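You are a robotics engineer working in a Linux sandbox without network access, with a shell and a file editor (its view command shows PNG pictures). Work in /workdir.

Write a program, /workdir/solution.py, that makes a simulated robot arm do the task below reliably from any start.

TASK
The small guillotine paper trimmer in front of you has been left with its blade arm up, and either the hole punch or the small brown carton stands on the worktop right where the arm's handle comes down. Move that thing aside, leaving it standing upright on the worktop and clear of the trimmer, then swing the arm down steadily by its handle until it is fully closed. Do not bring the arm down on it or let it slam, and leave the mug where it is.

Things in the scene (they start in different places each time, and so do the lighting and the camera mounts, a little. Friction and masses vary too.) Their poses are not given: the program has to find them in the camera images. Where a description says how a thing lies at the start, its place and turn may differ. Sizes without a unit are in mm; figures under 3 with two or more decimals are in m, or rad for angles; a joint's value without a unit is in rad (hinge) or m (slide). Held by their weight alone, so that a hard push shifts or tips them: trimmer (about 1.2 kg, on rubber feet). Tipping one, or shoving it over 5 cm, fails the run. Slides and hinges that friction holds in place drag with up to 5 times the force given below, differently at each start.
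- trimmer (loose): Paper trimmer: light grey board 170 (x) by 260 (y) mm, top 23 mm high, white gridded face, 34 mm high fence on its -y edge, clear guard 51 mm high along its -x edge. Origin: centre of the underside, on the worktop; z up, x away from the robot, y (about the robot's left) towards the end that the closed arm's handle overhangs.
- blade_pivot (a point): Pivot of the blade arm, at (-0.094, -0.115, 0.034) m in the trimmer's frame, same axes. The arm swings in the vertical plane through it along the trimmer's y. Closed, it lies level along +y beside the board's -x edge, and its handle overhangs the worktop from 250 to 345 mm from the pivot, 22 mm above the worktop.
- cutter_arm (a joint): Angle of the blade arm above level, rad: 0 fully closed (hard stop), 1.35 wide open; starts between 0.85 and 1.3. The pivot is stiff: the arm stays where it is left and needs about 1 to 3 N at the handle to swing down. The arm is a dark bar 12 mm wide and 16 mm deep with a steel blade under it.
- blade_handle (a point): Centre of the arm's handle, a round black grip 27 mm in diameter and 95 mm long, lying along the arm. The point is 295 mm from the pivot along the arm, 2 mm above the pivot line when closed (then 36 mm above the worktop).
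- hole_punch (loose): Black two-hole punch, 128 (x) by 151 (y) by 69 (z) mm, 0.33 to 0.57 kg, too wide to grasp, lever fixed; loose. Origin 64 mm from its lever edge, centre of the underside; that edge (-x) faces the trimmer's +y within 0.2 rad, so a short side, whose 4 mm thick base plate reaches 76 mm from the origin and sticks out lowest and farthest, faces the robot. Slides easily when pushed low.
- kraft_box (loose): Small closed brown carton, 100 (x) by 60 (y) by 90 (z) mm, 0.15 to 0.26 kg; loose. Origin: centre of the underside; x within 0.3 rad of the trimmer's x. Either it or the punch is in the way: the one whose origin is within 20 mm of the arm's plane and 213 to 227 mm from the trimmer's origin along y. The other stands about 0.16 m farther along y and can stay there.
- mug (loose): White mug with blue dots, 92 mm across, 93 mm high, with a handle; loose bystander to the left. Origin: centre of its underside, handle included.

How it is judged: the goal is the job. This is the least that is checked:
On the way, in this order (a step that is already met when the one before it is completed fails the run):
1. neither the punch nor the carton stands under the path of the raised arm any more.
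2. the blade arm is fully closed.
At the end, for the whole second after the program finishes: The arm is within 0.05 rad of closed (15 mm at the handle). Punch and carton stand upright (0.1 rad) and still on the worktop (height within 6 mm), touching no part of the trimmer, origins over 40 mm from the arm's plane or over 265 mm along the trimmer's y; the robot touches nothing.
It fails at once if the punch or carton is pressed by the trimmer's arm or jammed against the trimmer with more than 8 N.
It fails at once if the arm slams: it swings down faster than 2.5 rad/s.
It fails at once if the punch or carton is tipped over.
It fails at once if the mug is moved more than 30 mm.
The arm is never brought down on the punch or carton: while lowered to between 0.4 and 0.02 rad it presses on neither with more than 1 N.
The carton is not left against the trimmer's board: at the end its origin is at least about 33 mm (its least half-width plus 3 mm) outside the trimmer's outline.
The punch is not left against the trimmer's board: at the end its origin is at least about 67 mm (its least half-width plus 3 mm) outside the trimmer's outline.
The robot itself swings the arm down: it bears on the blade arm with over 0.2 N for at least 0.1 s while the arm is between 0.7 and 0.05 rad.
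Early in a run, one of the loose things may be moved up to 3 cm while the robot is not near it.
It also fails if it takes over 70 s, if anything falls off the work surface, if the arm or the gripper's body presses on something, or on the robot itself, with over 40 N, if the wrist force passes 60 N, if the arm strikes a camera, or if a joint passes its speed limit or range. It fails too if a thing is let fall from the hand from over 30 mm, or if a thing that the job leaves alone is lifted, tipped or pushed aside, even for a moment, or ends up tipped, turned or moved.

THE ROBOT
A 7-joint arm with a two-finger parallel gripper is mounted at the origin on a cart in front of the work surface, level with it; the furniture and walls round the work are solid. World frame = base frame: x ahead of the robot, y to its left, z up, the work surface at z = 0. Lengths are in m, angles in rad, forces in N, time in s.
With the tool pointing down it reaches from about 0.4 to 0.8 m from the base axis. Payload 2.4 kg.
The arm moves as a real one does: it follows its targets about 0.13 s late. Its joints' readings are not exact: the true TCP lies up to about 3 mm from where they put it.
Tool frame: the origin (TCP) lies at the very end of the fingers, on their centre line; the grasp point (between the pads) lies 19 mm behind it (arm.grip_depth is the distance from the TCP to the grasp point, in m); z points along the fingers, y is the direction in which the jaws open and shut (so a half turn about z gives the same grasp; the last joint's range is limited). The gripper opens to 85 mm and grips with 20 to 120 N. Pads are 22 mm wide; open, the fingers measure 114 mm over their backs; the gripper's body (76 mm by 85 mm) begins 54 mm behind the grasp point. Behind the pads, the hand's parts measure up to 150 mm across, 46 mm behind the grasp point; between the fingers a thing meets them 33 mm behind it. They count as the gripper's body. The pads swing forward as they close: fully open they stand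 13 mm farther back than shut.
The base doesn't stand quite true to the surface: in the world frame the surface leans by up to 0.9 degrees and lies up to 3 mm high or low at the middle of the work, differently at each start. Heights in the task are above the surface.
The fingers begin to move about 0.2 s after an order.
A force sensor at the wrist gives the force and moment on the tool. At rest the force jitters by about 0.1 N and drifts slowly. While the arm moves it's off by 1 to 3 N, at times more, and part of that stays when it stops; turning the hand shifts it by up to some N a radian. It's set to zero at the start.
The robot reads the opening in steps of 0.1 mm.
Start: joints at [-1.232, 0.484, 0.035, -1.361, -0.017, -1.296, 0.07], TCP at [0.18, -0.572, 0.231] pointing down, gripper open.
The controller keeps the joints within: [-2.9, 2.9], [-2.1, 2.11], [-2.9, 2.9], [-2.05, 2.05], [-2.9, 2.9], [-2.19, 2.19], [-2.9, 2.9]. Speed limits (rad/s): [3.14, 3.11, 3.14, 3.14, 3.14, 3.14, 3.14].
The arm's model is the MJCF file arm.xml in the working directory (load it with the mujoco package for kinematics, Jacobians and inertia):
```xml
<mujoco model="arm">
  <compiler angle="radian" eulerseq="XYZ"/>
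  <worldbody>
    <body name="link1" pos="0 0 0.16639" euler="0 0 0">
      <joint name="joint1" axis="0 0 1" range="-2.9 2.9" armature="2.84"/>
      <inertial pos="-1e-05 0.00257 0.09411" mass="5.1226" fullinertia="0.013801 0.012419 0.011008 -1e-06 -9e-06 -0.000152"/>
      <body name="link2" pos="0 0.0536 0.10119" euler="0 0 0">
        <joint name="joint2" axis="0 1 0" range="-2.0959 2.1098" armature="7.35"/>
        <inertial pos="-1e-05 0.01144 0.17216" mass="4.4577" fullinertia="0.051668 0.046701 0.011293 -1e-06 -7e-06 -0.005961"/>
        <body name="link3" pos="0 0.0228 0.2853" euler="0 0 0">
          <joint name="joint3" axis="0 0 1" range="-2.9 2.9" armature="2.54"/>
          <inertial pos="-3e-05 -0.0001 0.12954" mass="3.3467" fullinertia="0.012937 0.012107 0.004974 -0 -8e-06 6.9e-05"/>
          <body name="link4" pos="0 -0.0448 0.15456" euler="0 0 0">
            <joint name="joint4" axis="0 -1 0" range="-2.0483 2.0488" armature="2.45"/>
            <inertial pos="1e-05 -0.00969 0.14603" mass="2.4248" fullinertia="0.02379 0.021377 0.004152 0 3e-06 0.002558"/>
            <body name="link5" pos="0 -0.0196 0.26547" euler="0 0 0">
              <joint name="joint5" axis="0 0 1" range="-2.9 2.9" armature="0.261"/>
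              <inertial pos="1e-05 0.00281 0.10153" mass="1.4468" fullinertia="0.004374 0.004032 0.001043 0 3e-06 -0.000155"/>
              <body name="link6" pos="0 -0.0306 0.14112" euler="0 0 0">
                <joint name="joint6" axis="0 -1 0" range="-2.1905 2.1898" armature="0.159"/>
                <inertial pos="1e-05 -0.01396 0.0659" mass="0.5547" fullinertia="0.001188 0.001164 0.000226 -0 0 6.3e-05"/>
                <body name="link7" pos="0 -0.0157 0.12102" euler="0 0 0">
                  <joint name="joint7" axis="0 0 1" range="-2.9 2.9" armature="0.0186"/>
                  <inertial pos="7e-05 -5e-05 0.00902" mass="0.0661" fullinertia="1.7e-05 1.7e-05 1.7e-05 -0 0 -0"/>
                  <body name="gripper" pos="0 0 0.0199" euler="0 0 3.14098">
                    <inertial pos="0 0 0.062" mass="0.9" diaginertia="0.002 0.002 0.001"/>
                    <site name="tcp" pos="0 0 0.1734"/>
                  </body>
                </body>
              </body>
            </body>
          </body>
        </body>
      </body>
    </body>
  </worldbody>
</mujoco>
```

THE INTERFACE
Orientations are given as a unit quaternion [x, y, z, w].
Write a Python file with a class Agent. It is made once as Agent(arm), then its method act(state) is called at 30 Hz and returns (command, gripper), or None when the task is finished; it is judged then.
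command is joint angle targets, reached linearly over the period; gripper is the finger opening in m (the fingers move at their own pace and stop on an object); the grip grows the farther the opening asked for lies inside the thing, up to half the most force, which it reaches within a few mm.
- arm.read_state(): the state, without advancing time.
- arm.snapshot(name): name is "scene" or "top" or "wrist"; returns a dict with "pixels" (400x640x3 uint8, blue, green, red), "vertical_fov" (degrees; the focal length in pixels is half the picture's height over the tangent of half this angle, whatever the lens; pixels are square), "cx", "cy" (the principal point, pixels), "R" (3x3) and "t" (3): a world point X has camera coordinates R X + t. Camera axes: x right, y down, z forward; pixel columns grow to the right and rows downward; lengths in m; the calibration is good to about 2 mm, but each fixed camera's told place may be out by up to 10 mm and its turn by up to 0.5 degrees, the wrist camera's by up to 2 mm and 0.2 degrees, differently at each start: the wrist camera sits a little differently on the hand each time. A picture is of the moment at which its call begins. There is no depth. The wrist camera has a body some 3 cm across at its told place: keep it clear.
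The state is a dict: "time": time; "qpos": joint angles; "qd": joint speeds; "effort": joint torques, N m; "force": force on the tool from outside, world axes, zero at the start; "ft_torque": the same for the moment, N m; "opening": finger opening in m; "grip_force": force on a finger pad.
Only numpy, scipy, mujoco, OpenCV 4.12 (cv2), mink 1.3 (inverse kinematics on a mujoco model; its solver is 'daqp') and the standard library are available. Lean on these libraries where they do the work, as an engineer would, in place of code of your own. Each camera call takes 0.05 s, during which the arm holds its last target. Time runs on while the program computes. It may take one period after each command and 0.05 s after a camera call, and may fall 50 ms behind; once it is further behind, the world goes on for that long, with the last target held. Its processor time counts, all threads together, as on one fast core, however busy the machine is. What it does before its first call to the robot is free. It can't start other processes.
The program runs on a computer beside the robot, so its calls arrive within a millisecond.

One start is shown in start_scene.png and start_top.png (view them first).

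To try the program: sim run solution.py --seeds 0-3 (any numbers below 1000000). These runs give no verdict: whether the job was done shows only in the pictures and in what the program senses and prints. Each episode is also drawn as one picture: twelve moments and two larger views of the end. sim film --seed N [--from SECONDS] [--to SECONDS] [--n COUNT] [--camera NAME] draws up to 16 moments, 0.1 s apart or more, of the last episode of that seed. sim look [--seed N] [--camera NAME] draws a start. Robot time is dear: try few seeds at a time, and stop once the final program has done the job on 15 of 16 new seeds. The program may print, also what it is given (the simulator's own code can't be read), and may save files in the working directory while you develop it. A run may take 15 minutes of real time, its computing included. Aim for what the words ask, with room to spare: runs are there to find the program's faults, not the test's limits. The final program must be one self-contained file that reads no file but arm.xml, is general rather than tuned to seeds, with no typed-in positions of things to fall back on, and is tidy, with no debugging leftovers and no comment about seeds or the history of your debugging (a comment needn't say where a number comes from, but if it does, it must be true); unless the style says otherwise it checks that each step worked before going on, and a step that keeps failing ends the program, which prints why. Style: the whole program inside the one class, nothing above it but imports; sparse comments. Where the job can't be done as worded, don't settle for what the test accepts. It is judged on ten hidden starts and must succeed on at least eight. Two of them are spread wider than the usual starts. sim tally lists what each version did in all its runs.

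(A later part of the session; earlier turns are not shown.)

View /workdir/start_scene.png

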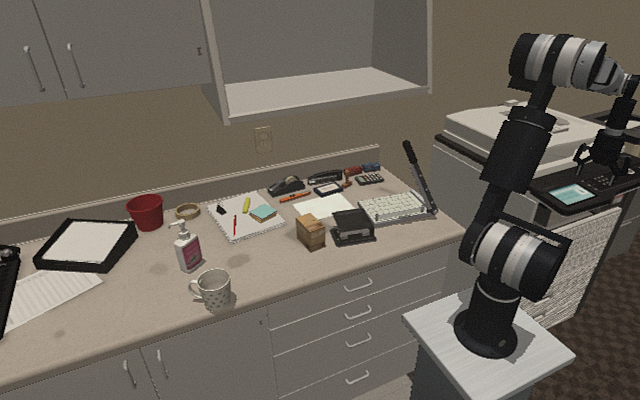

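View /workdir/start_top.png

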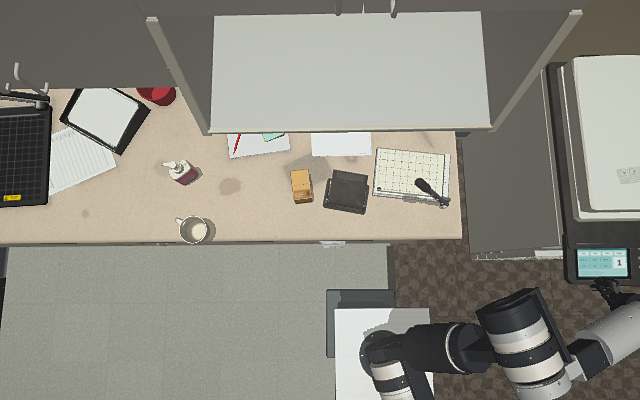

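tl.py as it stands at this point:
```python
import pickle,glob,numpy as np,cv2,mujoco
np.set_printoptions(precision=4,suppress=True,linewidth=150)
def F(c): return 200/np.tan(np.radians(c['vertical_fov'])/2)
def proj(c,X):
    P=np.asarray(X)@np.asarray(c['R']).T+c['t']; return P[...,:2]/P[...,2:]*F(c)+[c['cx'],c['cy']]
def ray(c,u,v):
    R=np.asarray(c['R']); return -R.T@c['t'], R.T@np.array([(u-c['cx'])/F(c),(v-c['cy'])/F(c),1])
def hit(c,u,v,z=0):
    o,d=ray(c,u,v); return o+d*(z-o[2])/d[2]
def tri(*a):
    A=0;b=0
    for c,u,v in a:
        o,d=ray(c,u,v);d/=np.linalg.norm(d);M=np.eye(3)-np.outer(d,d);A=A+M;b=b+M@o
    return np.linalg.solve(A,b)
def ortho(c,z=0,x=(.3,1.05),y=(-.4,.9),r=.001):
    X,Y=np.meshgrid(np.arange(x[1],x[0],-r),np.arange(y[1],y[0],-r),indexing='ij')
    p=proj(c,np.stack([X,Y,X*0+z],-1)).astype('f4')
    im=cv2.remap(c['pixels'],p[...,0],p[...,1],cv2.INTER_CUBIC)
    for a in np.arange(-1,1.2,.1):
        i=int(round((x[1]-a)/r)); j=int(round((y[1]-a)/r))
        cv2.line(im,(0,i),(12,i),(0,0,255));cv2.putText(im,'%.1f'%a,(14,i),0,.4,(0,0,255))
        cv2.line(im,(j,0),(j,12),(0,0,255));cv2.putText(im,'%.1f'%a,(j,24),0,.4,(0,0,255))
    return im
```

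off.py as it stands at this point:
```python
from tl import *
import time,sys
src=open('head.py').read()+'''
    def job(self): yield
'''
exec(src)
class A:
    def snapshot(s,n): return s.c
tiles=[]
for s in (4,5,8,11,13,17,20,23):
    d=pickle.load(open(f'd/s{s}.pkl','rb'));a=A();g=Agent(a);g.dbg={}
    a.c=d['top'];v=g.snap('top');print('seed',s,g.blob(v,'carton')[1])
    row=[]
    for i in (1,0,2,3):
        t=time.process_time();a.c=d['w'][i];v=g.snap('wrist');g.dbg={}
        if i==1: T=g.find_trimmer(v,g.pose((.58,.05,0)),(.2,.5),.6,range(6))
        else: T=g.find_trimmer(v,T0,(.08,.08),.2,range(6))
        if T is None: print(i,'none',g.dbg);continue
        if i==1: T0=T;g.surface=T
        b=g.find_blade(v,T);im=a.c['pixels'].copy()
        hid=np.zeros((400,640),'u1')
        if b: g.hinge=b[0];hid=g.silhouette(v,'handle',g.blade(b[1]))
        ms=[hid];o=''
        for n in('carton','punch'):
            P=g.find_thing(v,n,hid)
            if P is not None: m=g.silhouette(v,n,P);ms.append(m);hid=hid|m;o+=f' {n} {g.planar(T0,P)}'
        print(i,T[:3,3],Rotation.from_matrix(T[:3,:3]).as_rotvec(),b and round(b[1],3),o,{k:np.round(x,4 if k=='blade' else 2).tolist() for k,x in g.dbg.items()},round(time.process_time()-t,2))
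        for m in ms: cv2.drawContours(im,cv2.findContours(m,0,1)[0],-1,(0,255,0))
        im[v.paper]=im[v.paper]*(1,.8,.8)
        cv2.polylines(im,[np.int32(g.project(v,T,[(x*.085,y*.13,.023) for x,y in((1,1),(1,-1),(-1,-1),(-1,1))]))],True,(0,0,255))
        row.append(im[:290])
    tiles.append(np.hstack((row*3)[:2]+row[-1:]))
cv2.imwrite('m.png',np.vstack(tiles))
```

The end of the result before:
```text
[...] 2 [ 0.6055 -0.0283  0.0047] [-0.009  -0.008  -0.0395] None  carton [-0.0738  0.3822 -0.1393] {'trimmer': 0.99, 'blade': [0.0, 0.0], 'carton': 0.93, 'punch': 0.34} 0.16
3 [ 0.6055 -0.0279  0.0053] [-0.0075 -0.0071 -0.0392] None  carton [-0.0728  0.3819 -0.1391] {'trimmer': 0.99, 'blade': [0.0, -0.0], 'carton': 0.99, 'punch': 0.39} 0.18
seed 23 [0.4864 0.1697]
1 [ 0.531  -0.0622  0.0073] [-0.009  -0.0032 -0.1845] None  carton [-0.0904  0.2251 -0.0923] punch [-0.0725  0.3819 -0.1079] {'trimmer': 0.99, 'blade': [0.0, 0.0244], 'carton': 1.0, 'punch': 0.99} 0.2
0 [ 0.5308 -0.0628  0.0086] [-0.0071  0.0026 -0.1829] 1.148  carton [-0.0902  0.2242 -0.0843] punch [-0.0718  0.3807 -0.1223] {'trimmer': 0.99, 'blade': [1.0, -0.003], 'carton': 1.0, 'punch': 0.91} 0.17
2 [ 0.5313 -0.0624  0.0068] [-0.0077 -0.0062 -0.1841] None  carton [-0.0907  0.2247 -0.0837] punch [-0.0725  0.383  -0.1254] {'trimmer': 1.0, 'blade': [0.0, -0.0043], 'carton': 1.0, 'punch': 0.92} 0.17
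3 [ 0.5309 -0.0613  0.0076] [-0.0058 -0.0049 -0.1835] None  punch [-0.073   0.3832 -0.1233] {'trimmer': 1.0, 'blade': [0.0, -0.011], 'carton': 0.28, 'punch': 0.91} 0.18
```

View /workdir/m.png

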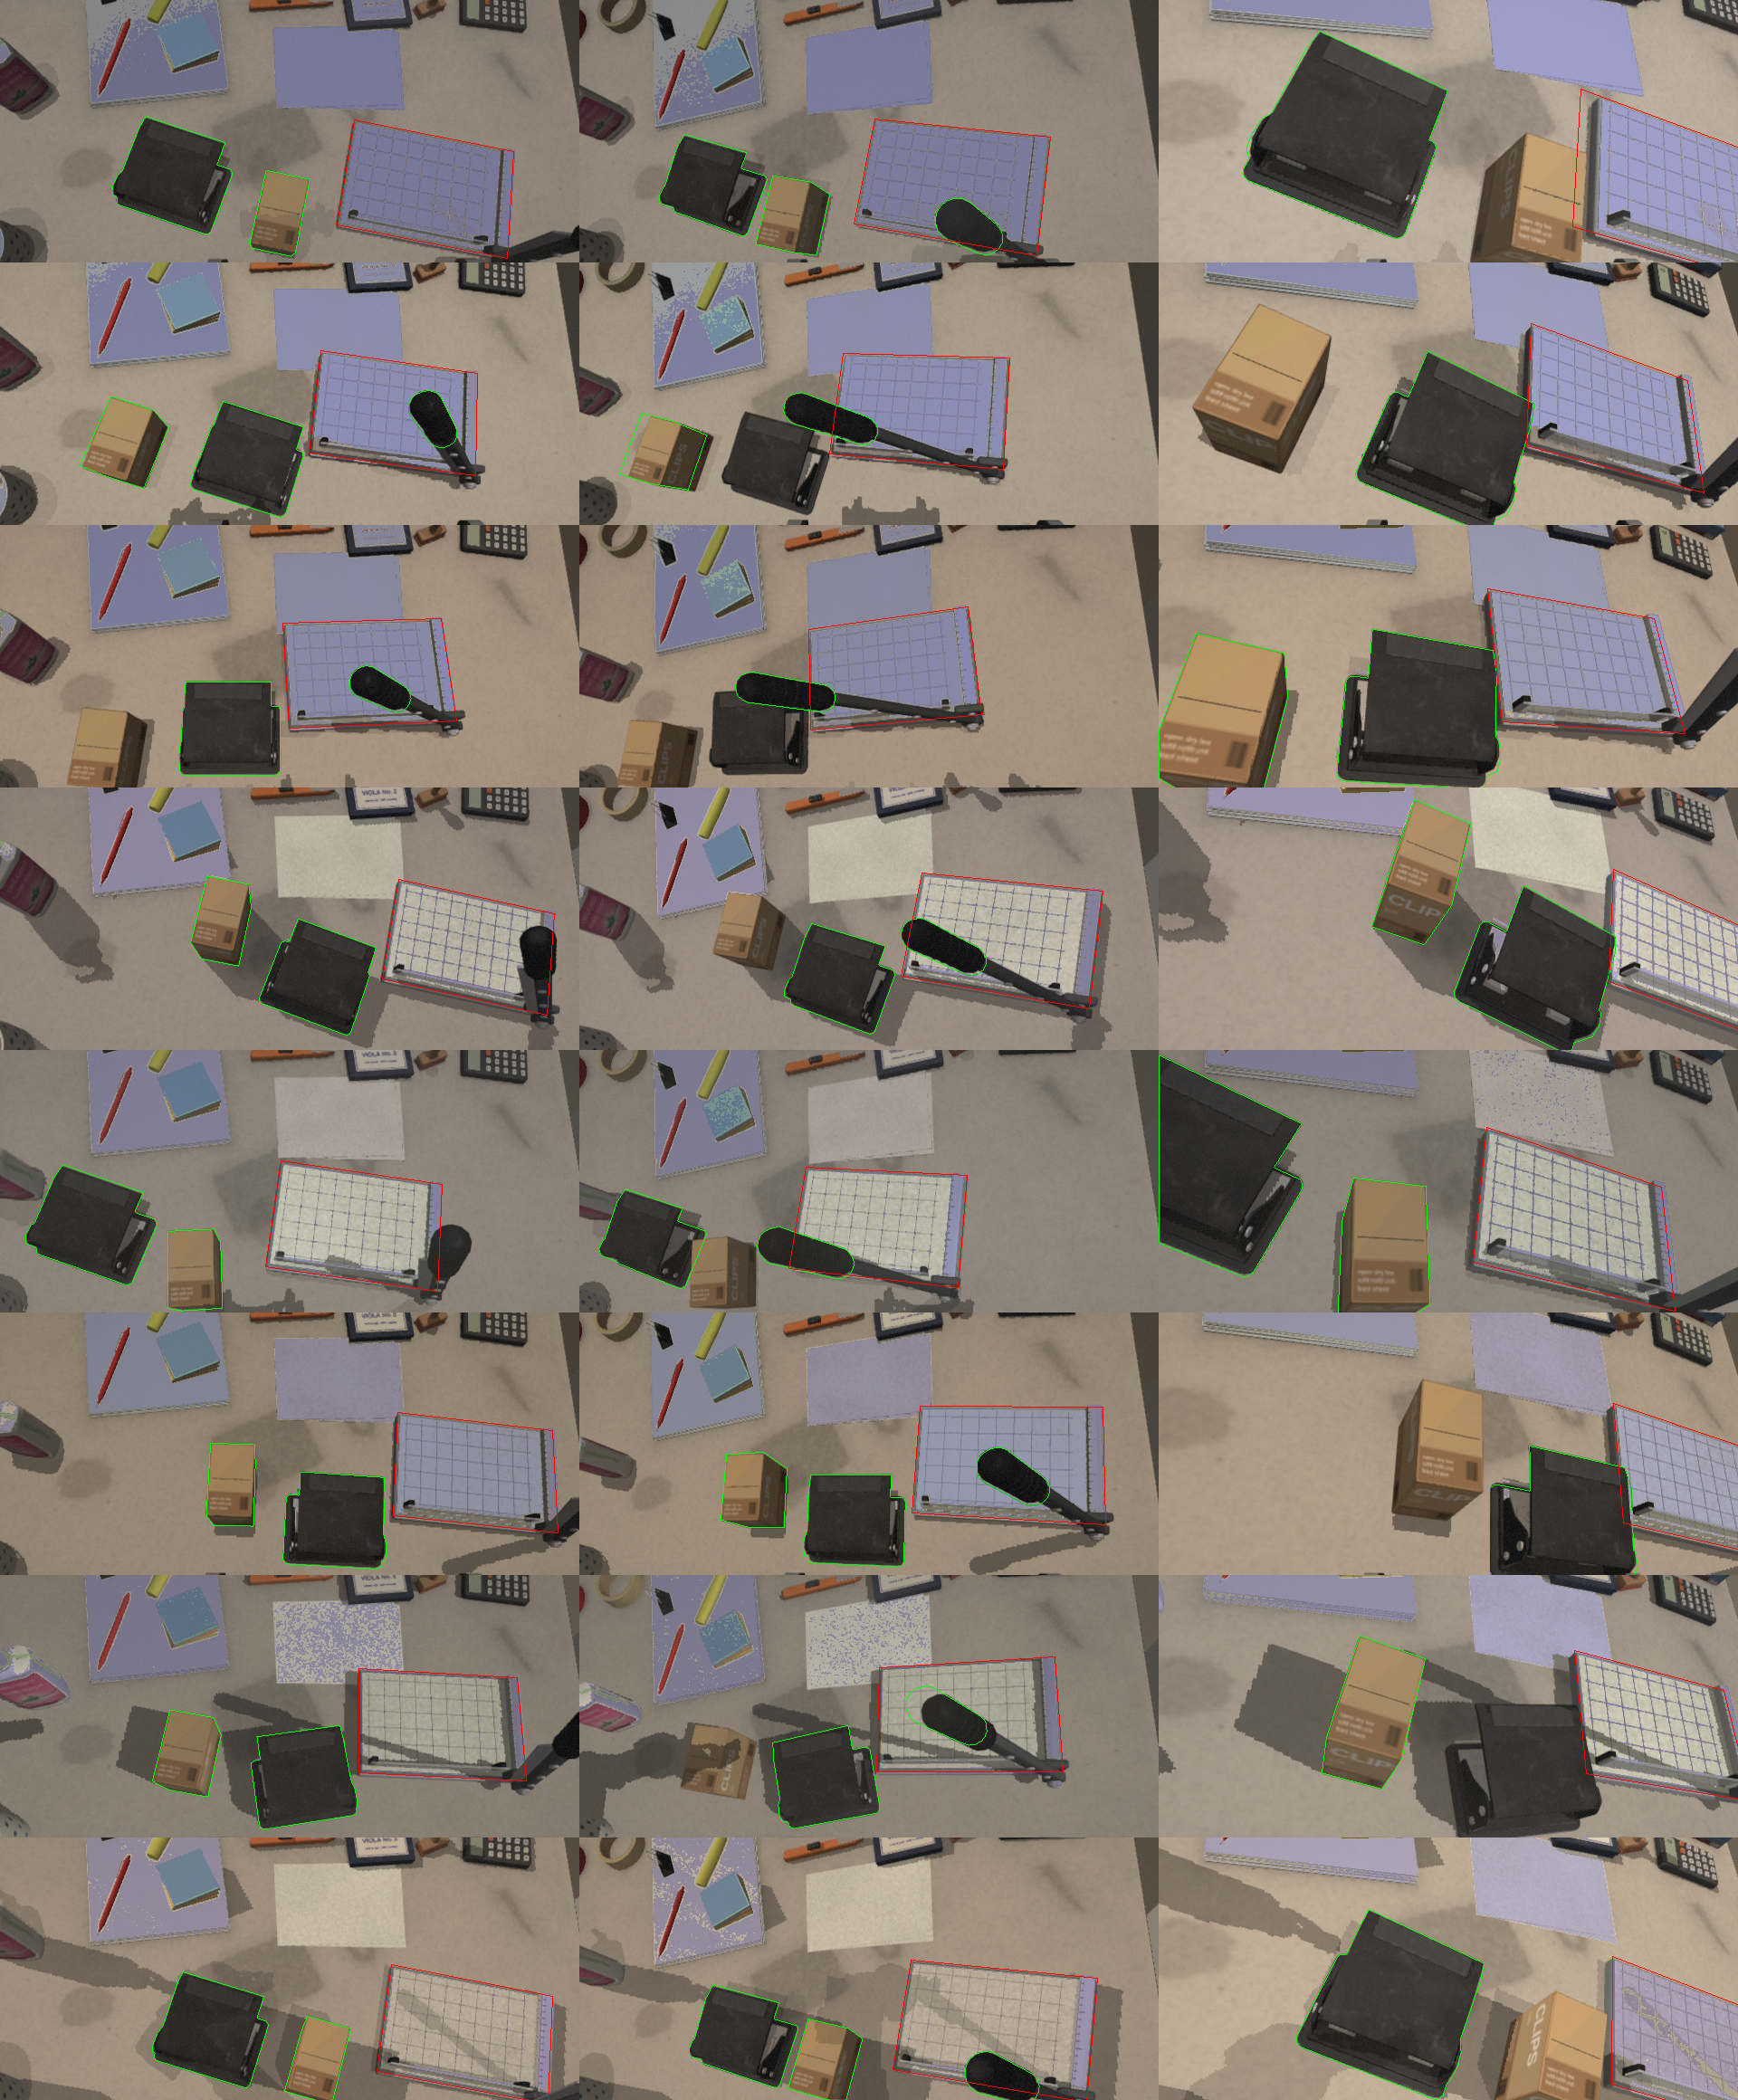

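```bash
cd /workdir; cat > off2.py <<'E'
from tl import *
exec(open('head.py').read()+'''
    def job(self): yield
''')
class A:
    def snapshot(s,n): return s.c
rows=[]
for s,i in ((5,0),(11,0),(13,0),(17,3),(20,0),(20,2),(23,3)):
    d=pickle.load(open(f'd/s{s}.pkl','rb'));a=A();g=Agent(a);a.c=d['w'][i];v=g.snap('wrist')
    bgr=np.log(cv2.GaussianBlur(a.c['pixels'].astype('f4'),(0,0),.7)+1);bgr-=np.median(bgr[v.work>0],axis=0);b,gg,r=cv2.split(bgr)
    cm=lambda x:cv2.applyColorMap(np.uint8(np.clip(x,0,1)*255),cv2.COLORMAP_TURBO)[60:290]
    rows.append(np.hstack([cm(-v.light/1.5),cm(r-b),cm((gg-b)*2)]))
rows.append(cm(np.tile(np.linspace(0,1,1920),(90,1))))
cv2.imwrite('m.png',np.vstack(rows))
# grid calibration
from scipy.optimize import least_squares
for s in (4,5,8,11,13,17,20,23):
    d=pickle.load(open(f'd/s{s}.pkl','rb'));a=A();g=Agent(a);g.dbg={};M=[]
    for i in (1,0,2):
        a.c=d['w'][i];v=g.snap('wrist');T=g.find_trimmer(v,g.pose((.58,.05,0)),(.2,.5),.6,range(6));M.append((v,*g.grid_matches(v,T,2)[:3]))
    def e(x): return np.concatenate([(g.project(v,T@g.pose(x[:3],x[3:6]),p*(1+x[6],1+x[7],1))*n).sum(1)-t for v,p,n,t in M])
    f=least_squares(e,np.zeros(8),loss='cauchy',f_scale=.5,x_scale='jac');T=T@g.pose(f.x[:3],f.x[3:6])
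    print(s,T[:3,3],Rotation.from_matrix(T[:3,:3]).as_rotvec(),f.x[6:],f.fun.std())
E
python off2.py
```

View /workdir/m.png

```text
4 [ 0.5435 -0.0039  0.0036] [ 0.0011  0.0055 -0.1902] [-0.0032  0.0022] 0.2735387189309715
5 [ 0.6053  0.0416 -0.0021] [ 0.0158  0.0001 -0.1224] [-0.0005  0.0034] 0.2319042762007753
8 [0.6086 0.0861 0.0004] [0.0005 0.0022 0.053 ] [-0.0012  0.0031] 0.2551236033976409
11 [ 0.5923 -0.0774  0.0006] [-0.0042 -0.0091 -0.2126] [-0.0033  0.0014] 0.2472258184628547
13 [0.5631 0.1062 0.001 ] [ 0.0035  0.0069 -0.1315] [0.0005 0.004 ] 0.2422500118308016
17 [ 0.591  -0.0864 -0.0012] [ 0.0162 -0.0068 -0.0937] [0.0015 0.0071] 0.2299960305281137
20 [ 0.6056 -0.0285  0.0043] [-0.0041 -0.0112 -0.0368] [-0.0007  0.0045] 0.33353172190115643
23 [ 0.5315 -0.063   0.006 ] [-0.0041 -0.0087 -0.1823] [0.     0.0047] 0.24838751685704016
```

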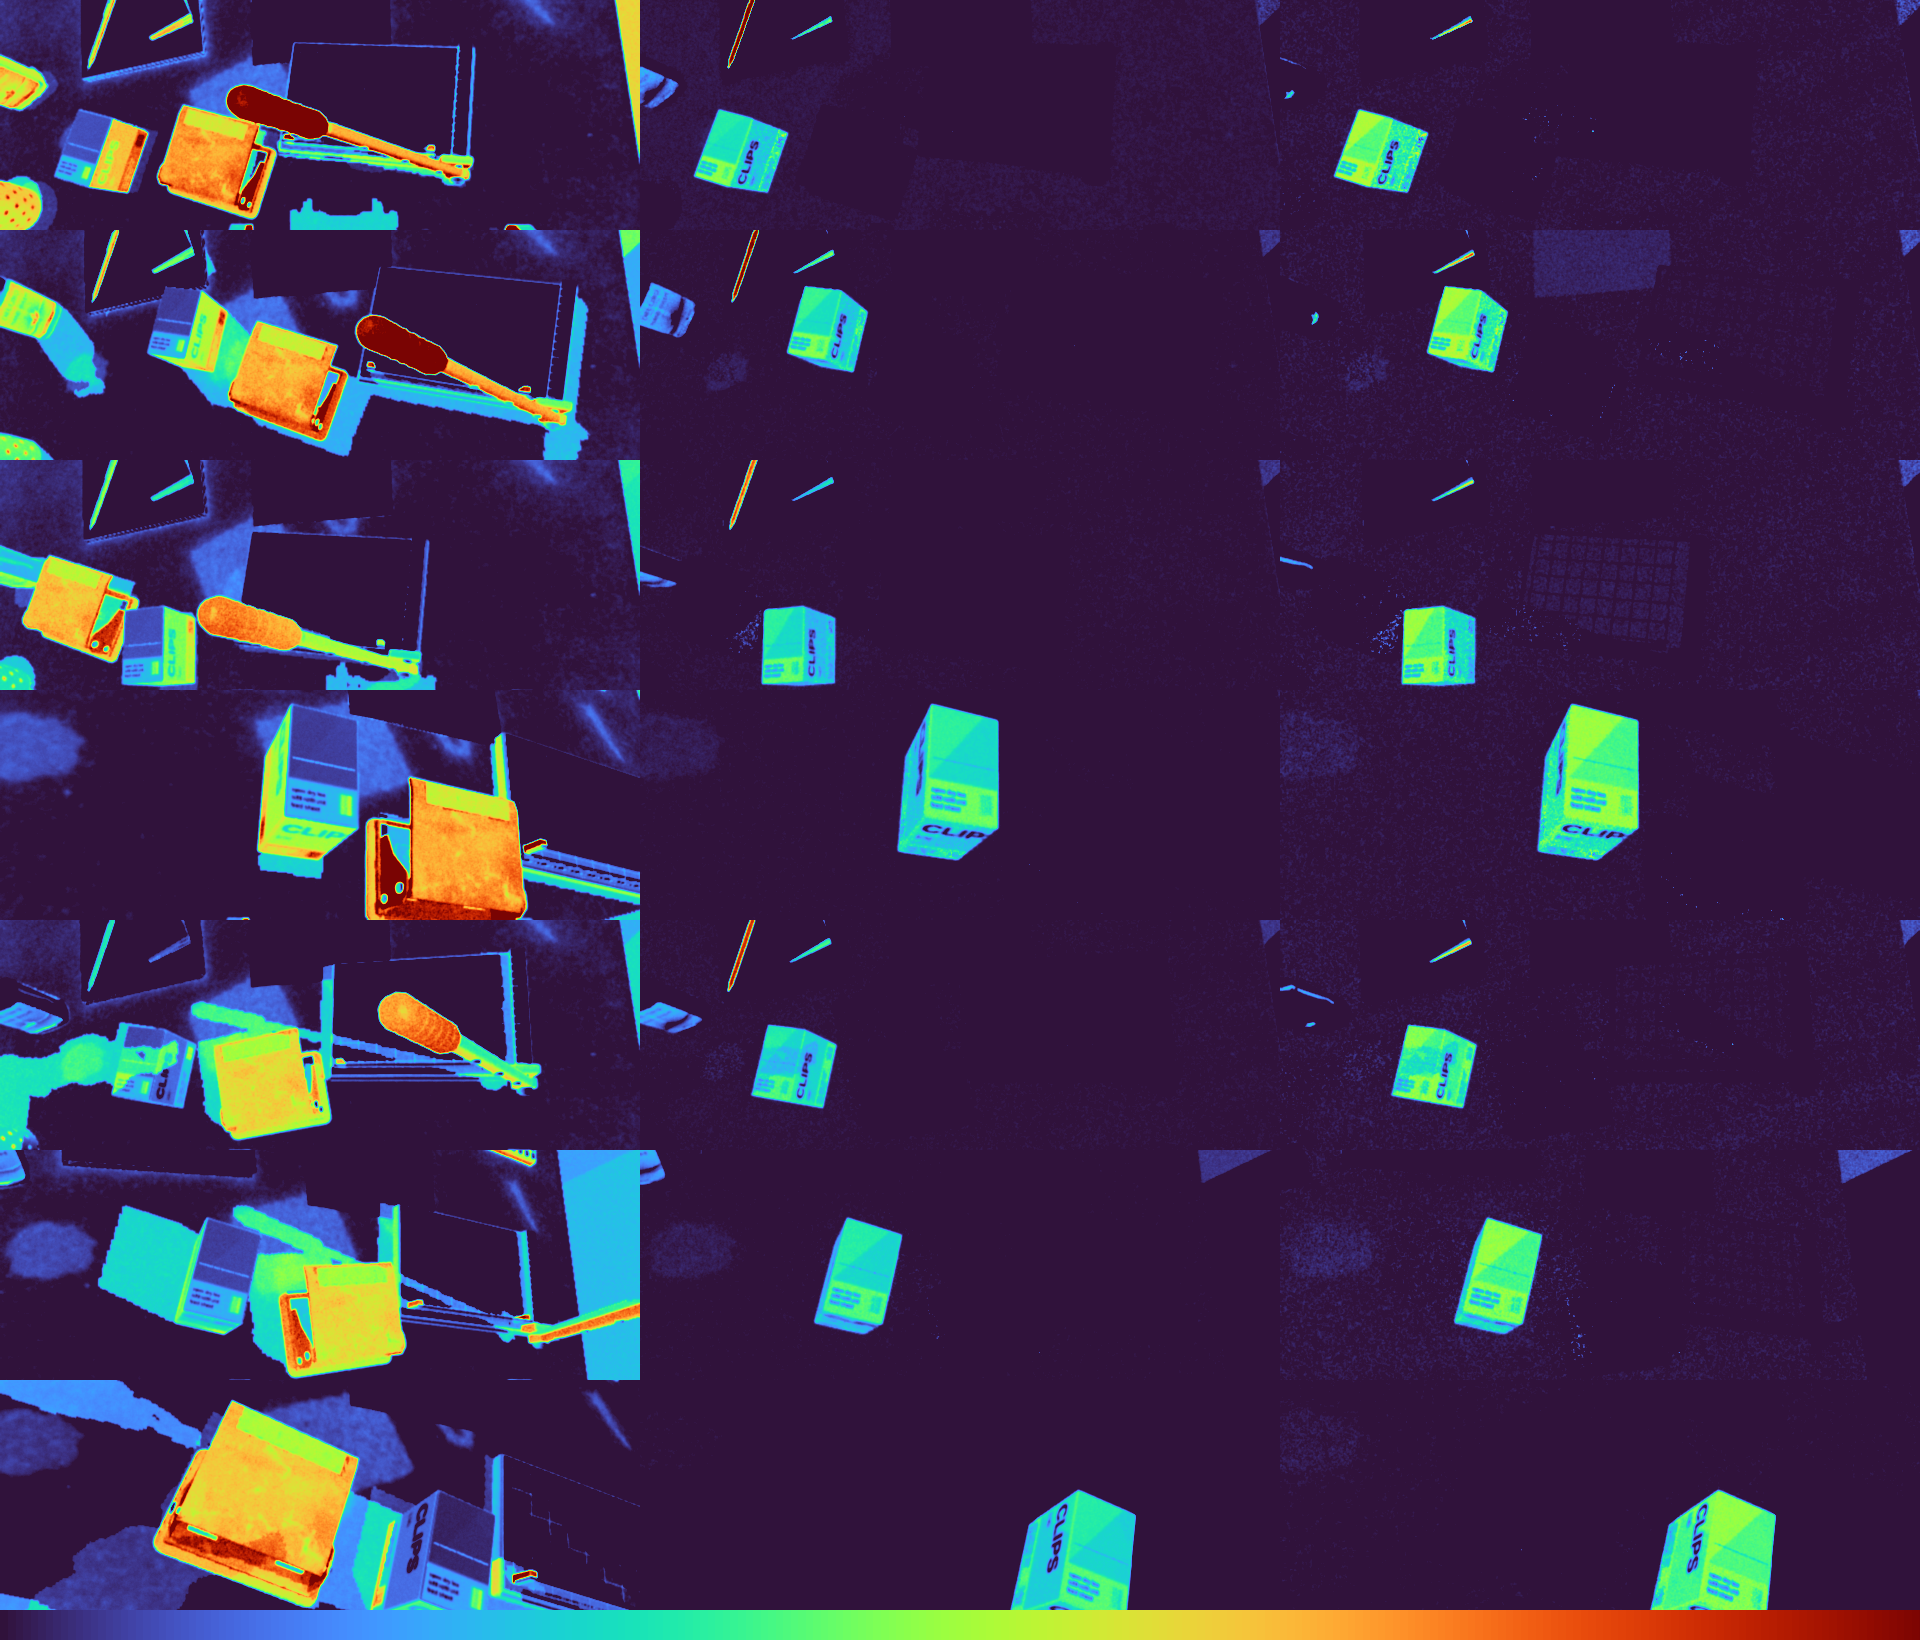

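```bash
cd /workdir; cat > off3.py <<'E'
from tl import *
exec(open('head.py').read()+'''
    def job(self): yield
''')
class A:
    def snapshot(s,n): return s.c
from scipy.optimize import least_squares
for s in (4,5,8,11,13,17,20,23):
    d=pickle.load(open(f'd/s{s}.pkl','rb'));a=A();g=Agent(a);g.dbg={};M=[]
    for i in (1,0,2,3):
        a.c=d['w'][i];v=g.snap('wrist')
        if i<3:T=g.find_trimmer(v,g.pose((.58,.05,0)),(.2,.5),.6,range(6))
        else: T=g.refine(v,T,range(6),lambda T,r:g.grid_matches(v,T,r),(4,2))[0]
        M.append((v,*g.grid_matches(v,T,2)[:3]))
    c=np.array([a.c['cx'],a.c['cy']]);f0=F(a.c)
    def D(u,k,fs): u=(u-c)/f0; return c+f0*(1+fs)*u*(1+k*(u*u).sum(1,keepdims=True))
    def e(x): return np.concatenate([(D(g.project(v,g.pose(x[10+3*j:13+3*j]*(j>0))@T@g.pose(x[:3],x[3:6]),p*(1+x[6],1+x[7],1)),x[8],x[9])*n).sum(1)-t for j,(v,p,n,t) in enumerate(M)]+[x[10:]*1000,[x[9]*1000]])
    f=least_squares(e,np.zeros(22),loss='cauchy',f_scale=.5,x_scale='jac');T=T@g.pose(f.x[:3],f.x[3:6])
    print(s,T[:3,3],Rotation.from_matrix(T[:3,:3]).as_rotvec(),f.x[6:10],f.fun.std().round(3),(f.x[13:]*1e3).round(1))
E
python off3.py
```

```text
4 [ 0.5434 -0.0035  0.0039] [ 0.0006  0.0073 -0.1902] [-0.003   0.001   0.0016 -0.    ] 0.242 [-0.2 -0.4  0.2  0.2 -0.1  0.1  0.4  0.   0.2]
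5 [ 0.605   0.0418 -0.0017] [ 0.0157 -0.0012 -0.1224] [-0.0008  0.0024 -0.0011 -0.    ] 0.208 [ 0.1 -0.4  0.1  0.4 -0.1 -0.   0.1  0.   0.3]
8 [0.6084 0.0862 0.0004] [0.0011 0.0028 0.053 ] [-0.0004  0.0028  0.0019 -0.    ] 0.227 [ 0.2 -0.2 -0.   0.2 -0.   0.2  0.1  0.1  0.1]
11 [ 0.5923 -0.0774  0.    ] [-0.0036 -0.009  -0.2121] [-0.0019  0.0017  0.0001 -0.    ] 0.198 [ 0.  -0.2 -0.   0.3 -0.1  0.6  0.3  0.2  0.1]
13 [0.563  0.1064 0.001 ] [ 0.0038  0.0058 -0.1308] [ 0.0012  0.0039  0.0001 -0.    ] 0.208 [-0.  -0.2 -0.1  0.3 -0.   0.3 -0.2  0.2  0.7]
17 [ 0.5907 -0.0863 -0.0009] [ 0.0149 -0.0063 -0.0939] [ 0.0015  0.0067 -0.0015 -0.    ] 0.209 [ 0.2 -0.2  0.2  0.3  0.  -0.  -0.   0.1  0.6]
20 [ 0.6054 -0.0283  0.0046] [-0.0049 -0.0095 -0.0372] [-0.0009  0.0033  0.0004 -0.    ] 0.314 [-0.  -0.2  0.4  0.1  0.   0.   0.3  0.   0.3]
23 [ 0.5313 -0.0627  0.0062] [-0.004  -0.0074 -0.1823] [ 0.0002  0.0039  0.0008 -0.    ] 0.232 [ 0.2 -0.3  0.1  0.2 -0.1  0.1  0.2  0.1  0.2]
```

```bash
cd /workdir; python -c "
from tl import *
r=[]
for s in (4,5,8,11,13,17,20,23):
    d=pickle.load(open(f'd/s{s}.pkl','rb'));a,b=[d[k]['pixels'][115:255,150:470].astype('f4') for k in('top','top2')]
    r.append(cv2.resize(np.dstack([a.mean(2),b.mean(2),b.mean(2)]),None,fx=2,fy=2))
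cv2.imwrite('m.png',np.vstack([np.hstack(r[i:i+2]) for i in (0,2,4,6)]))"
```

View /workdir/m.png

```text
[ WARN:0@0.147] global loadsave.cpp:1063 imwrite_ Unsupported depth image for selected encoder is fallbacked to CV_8U.
```

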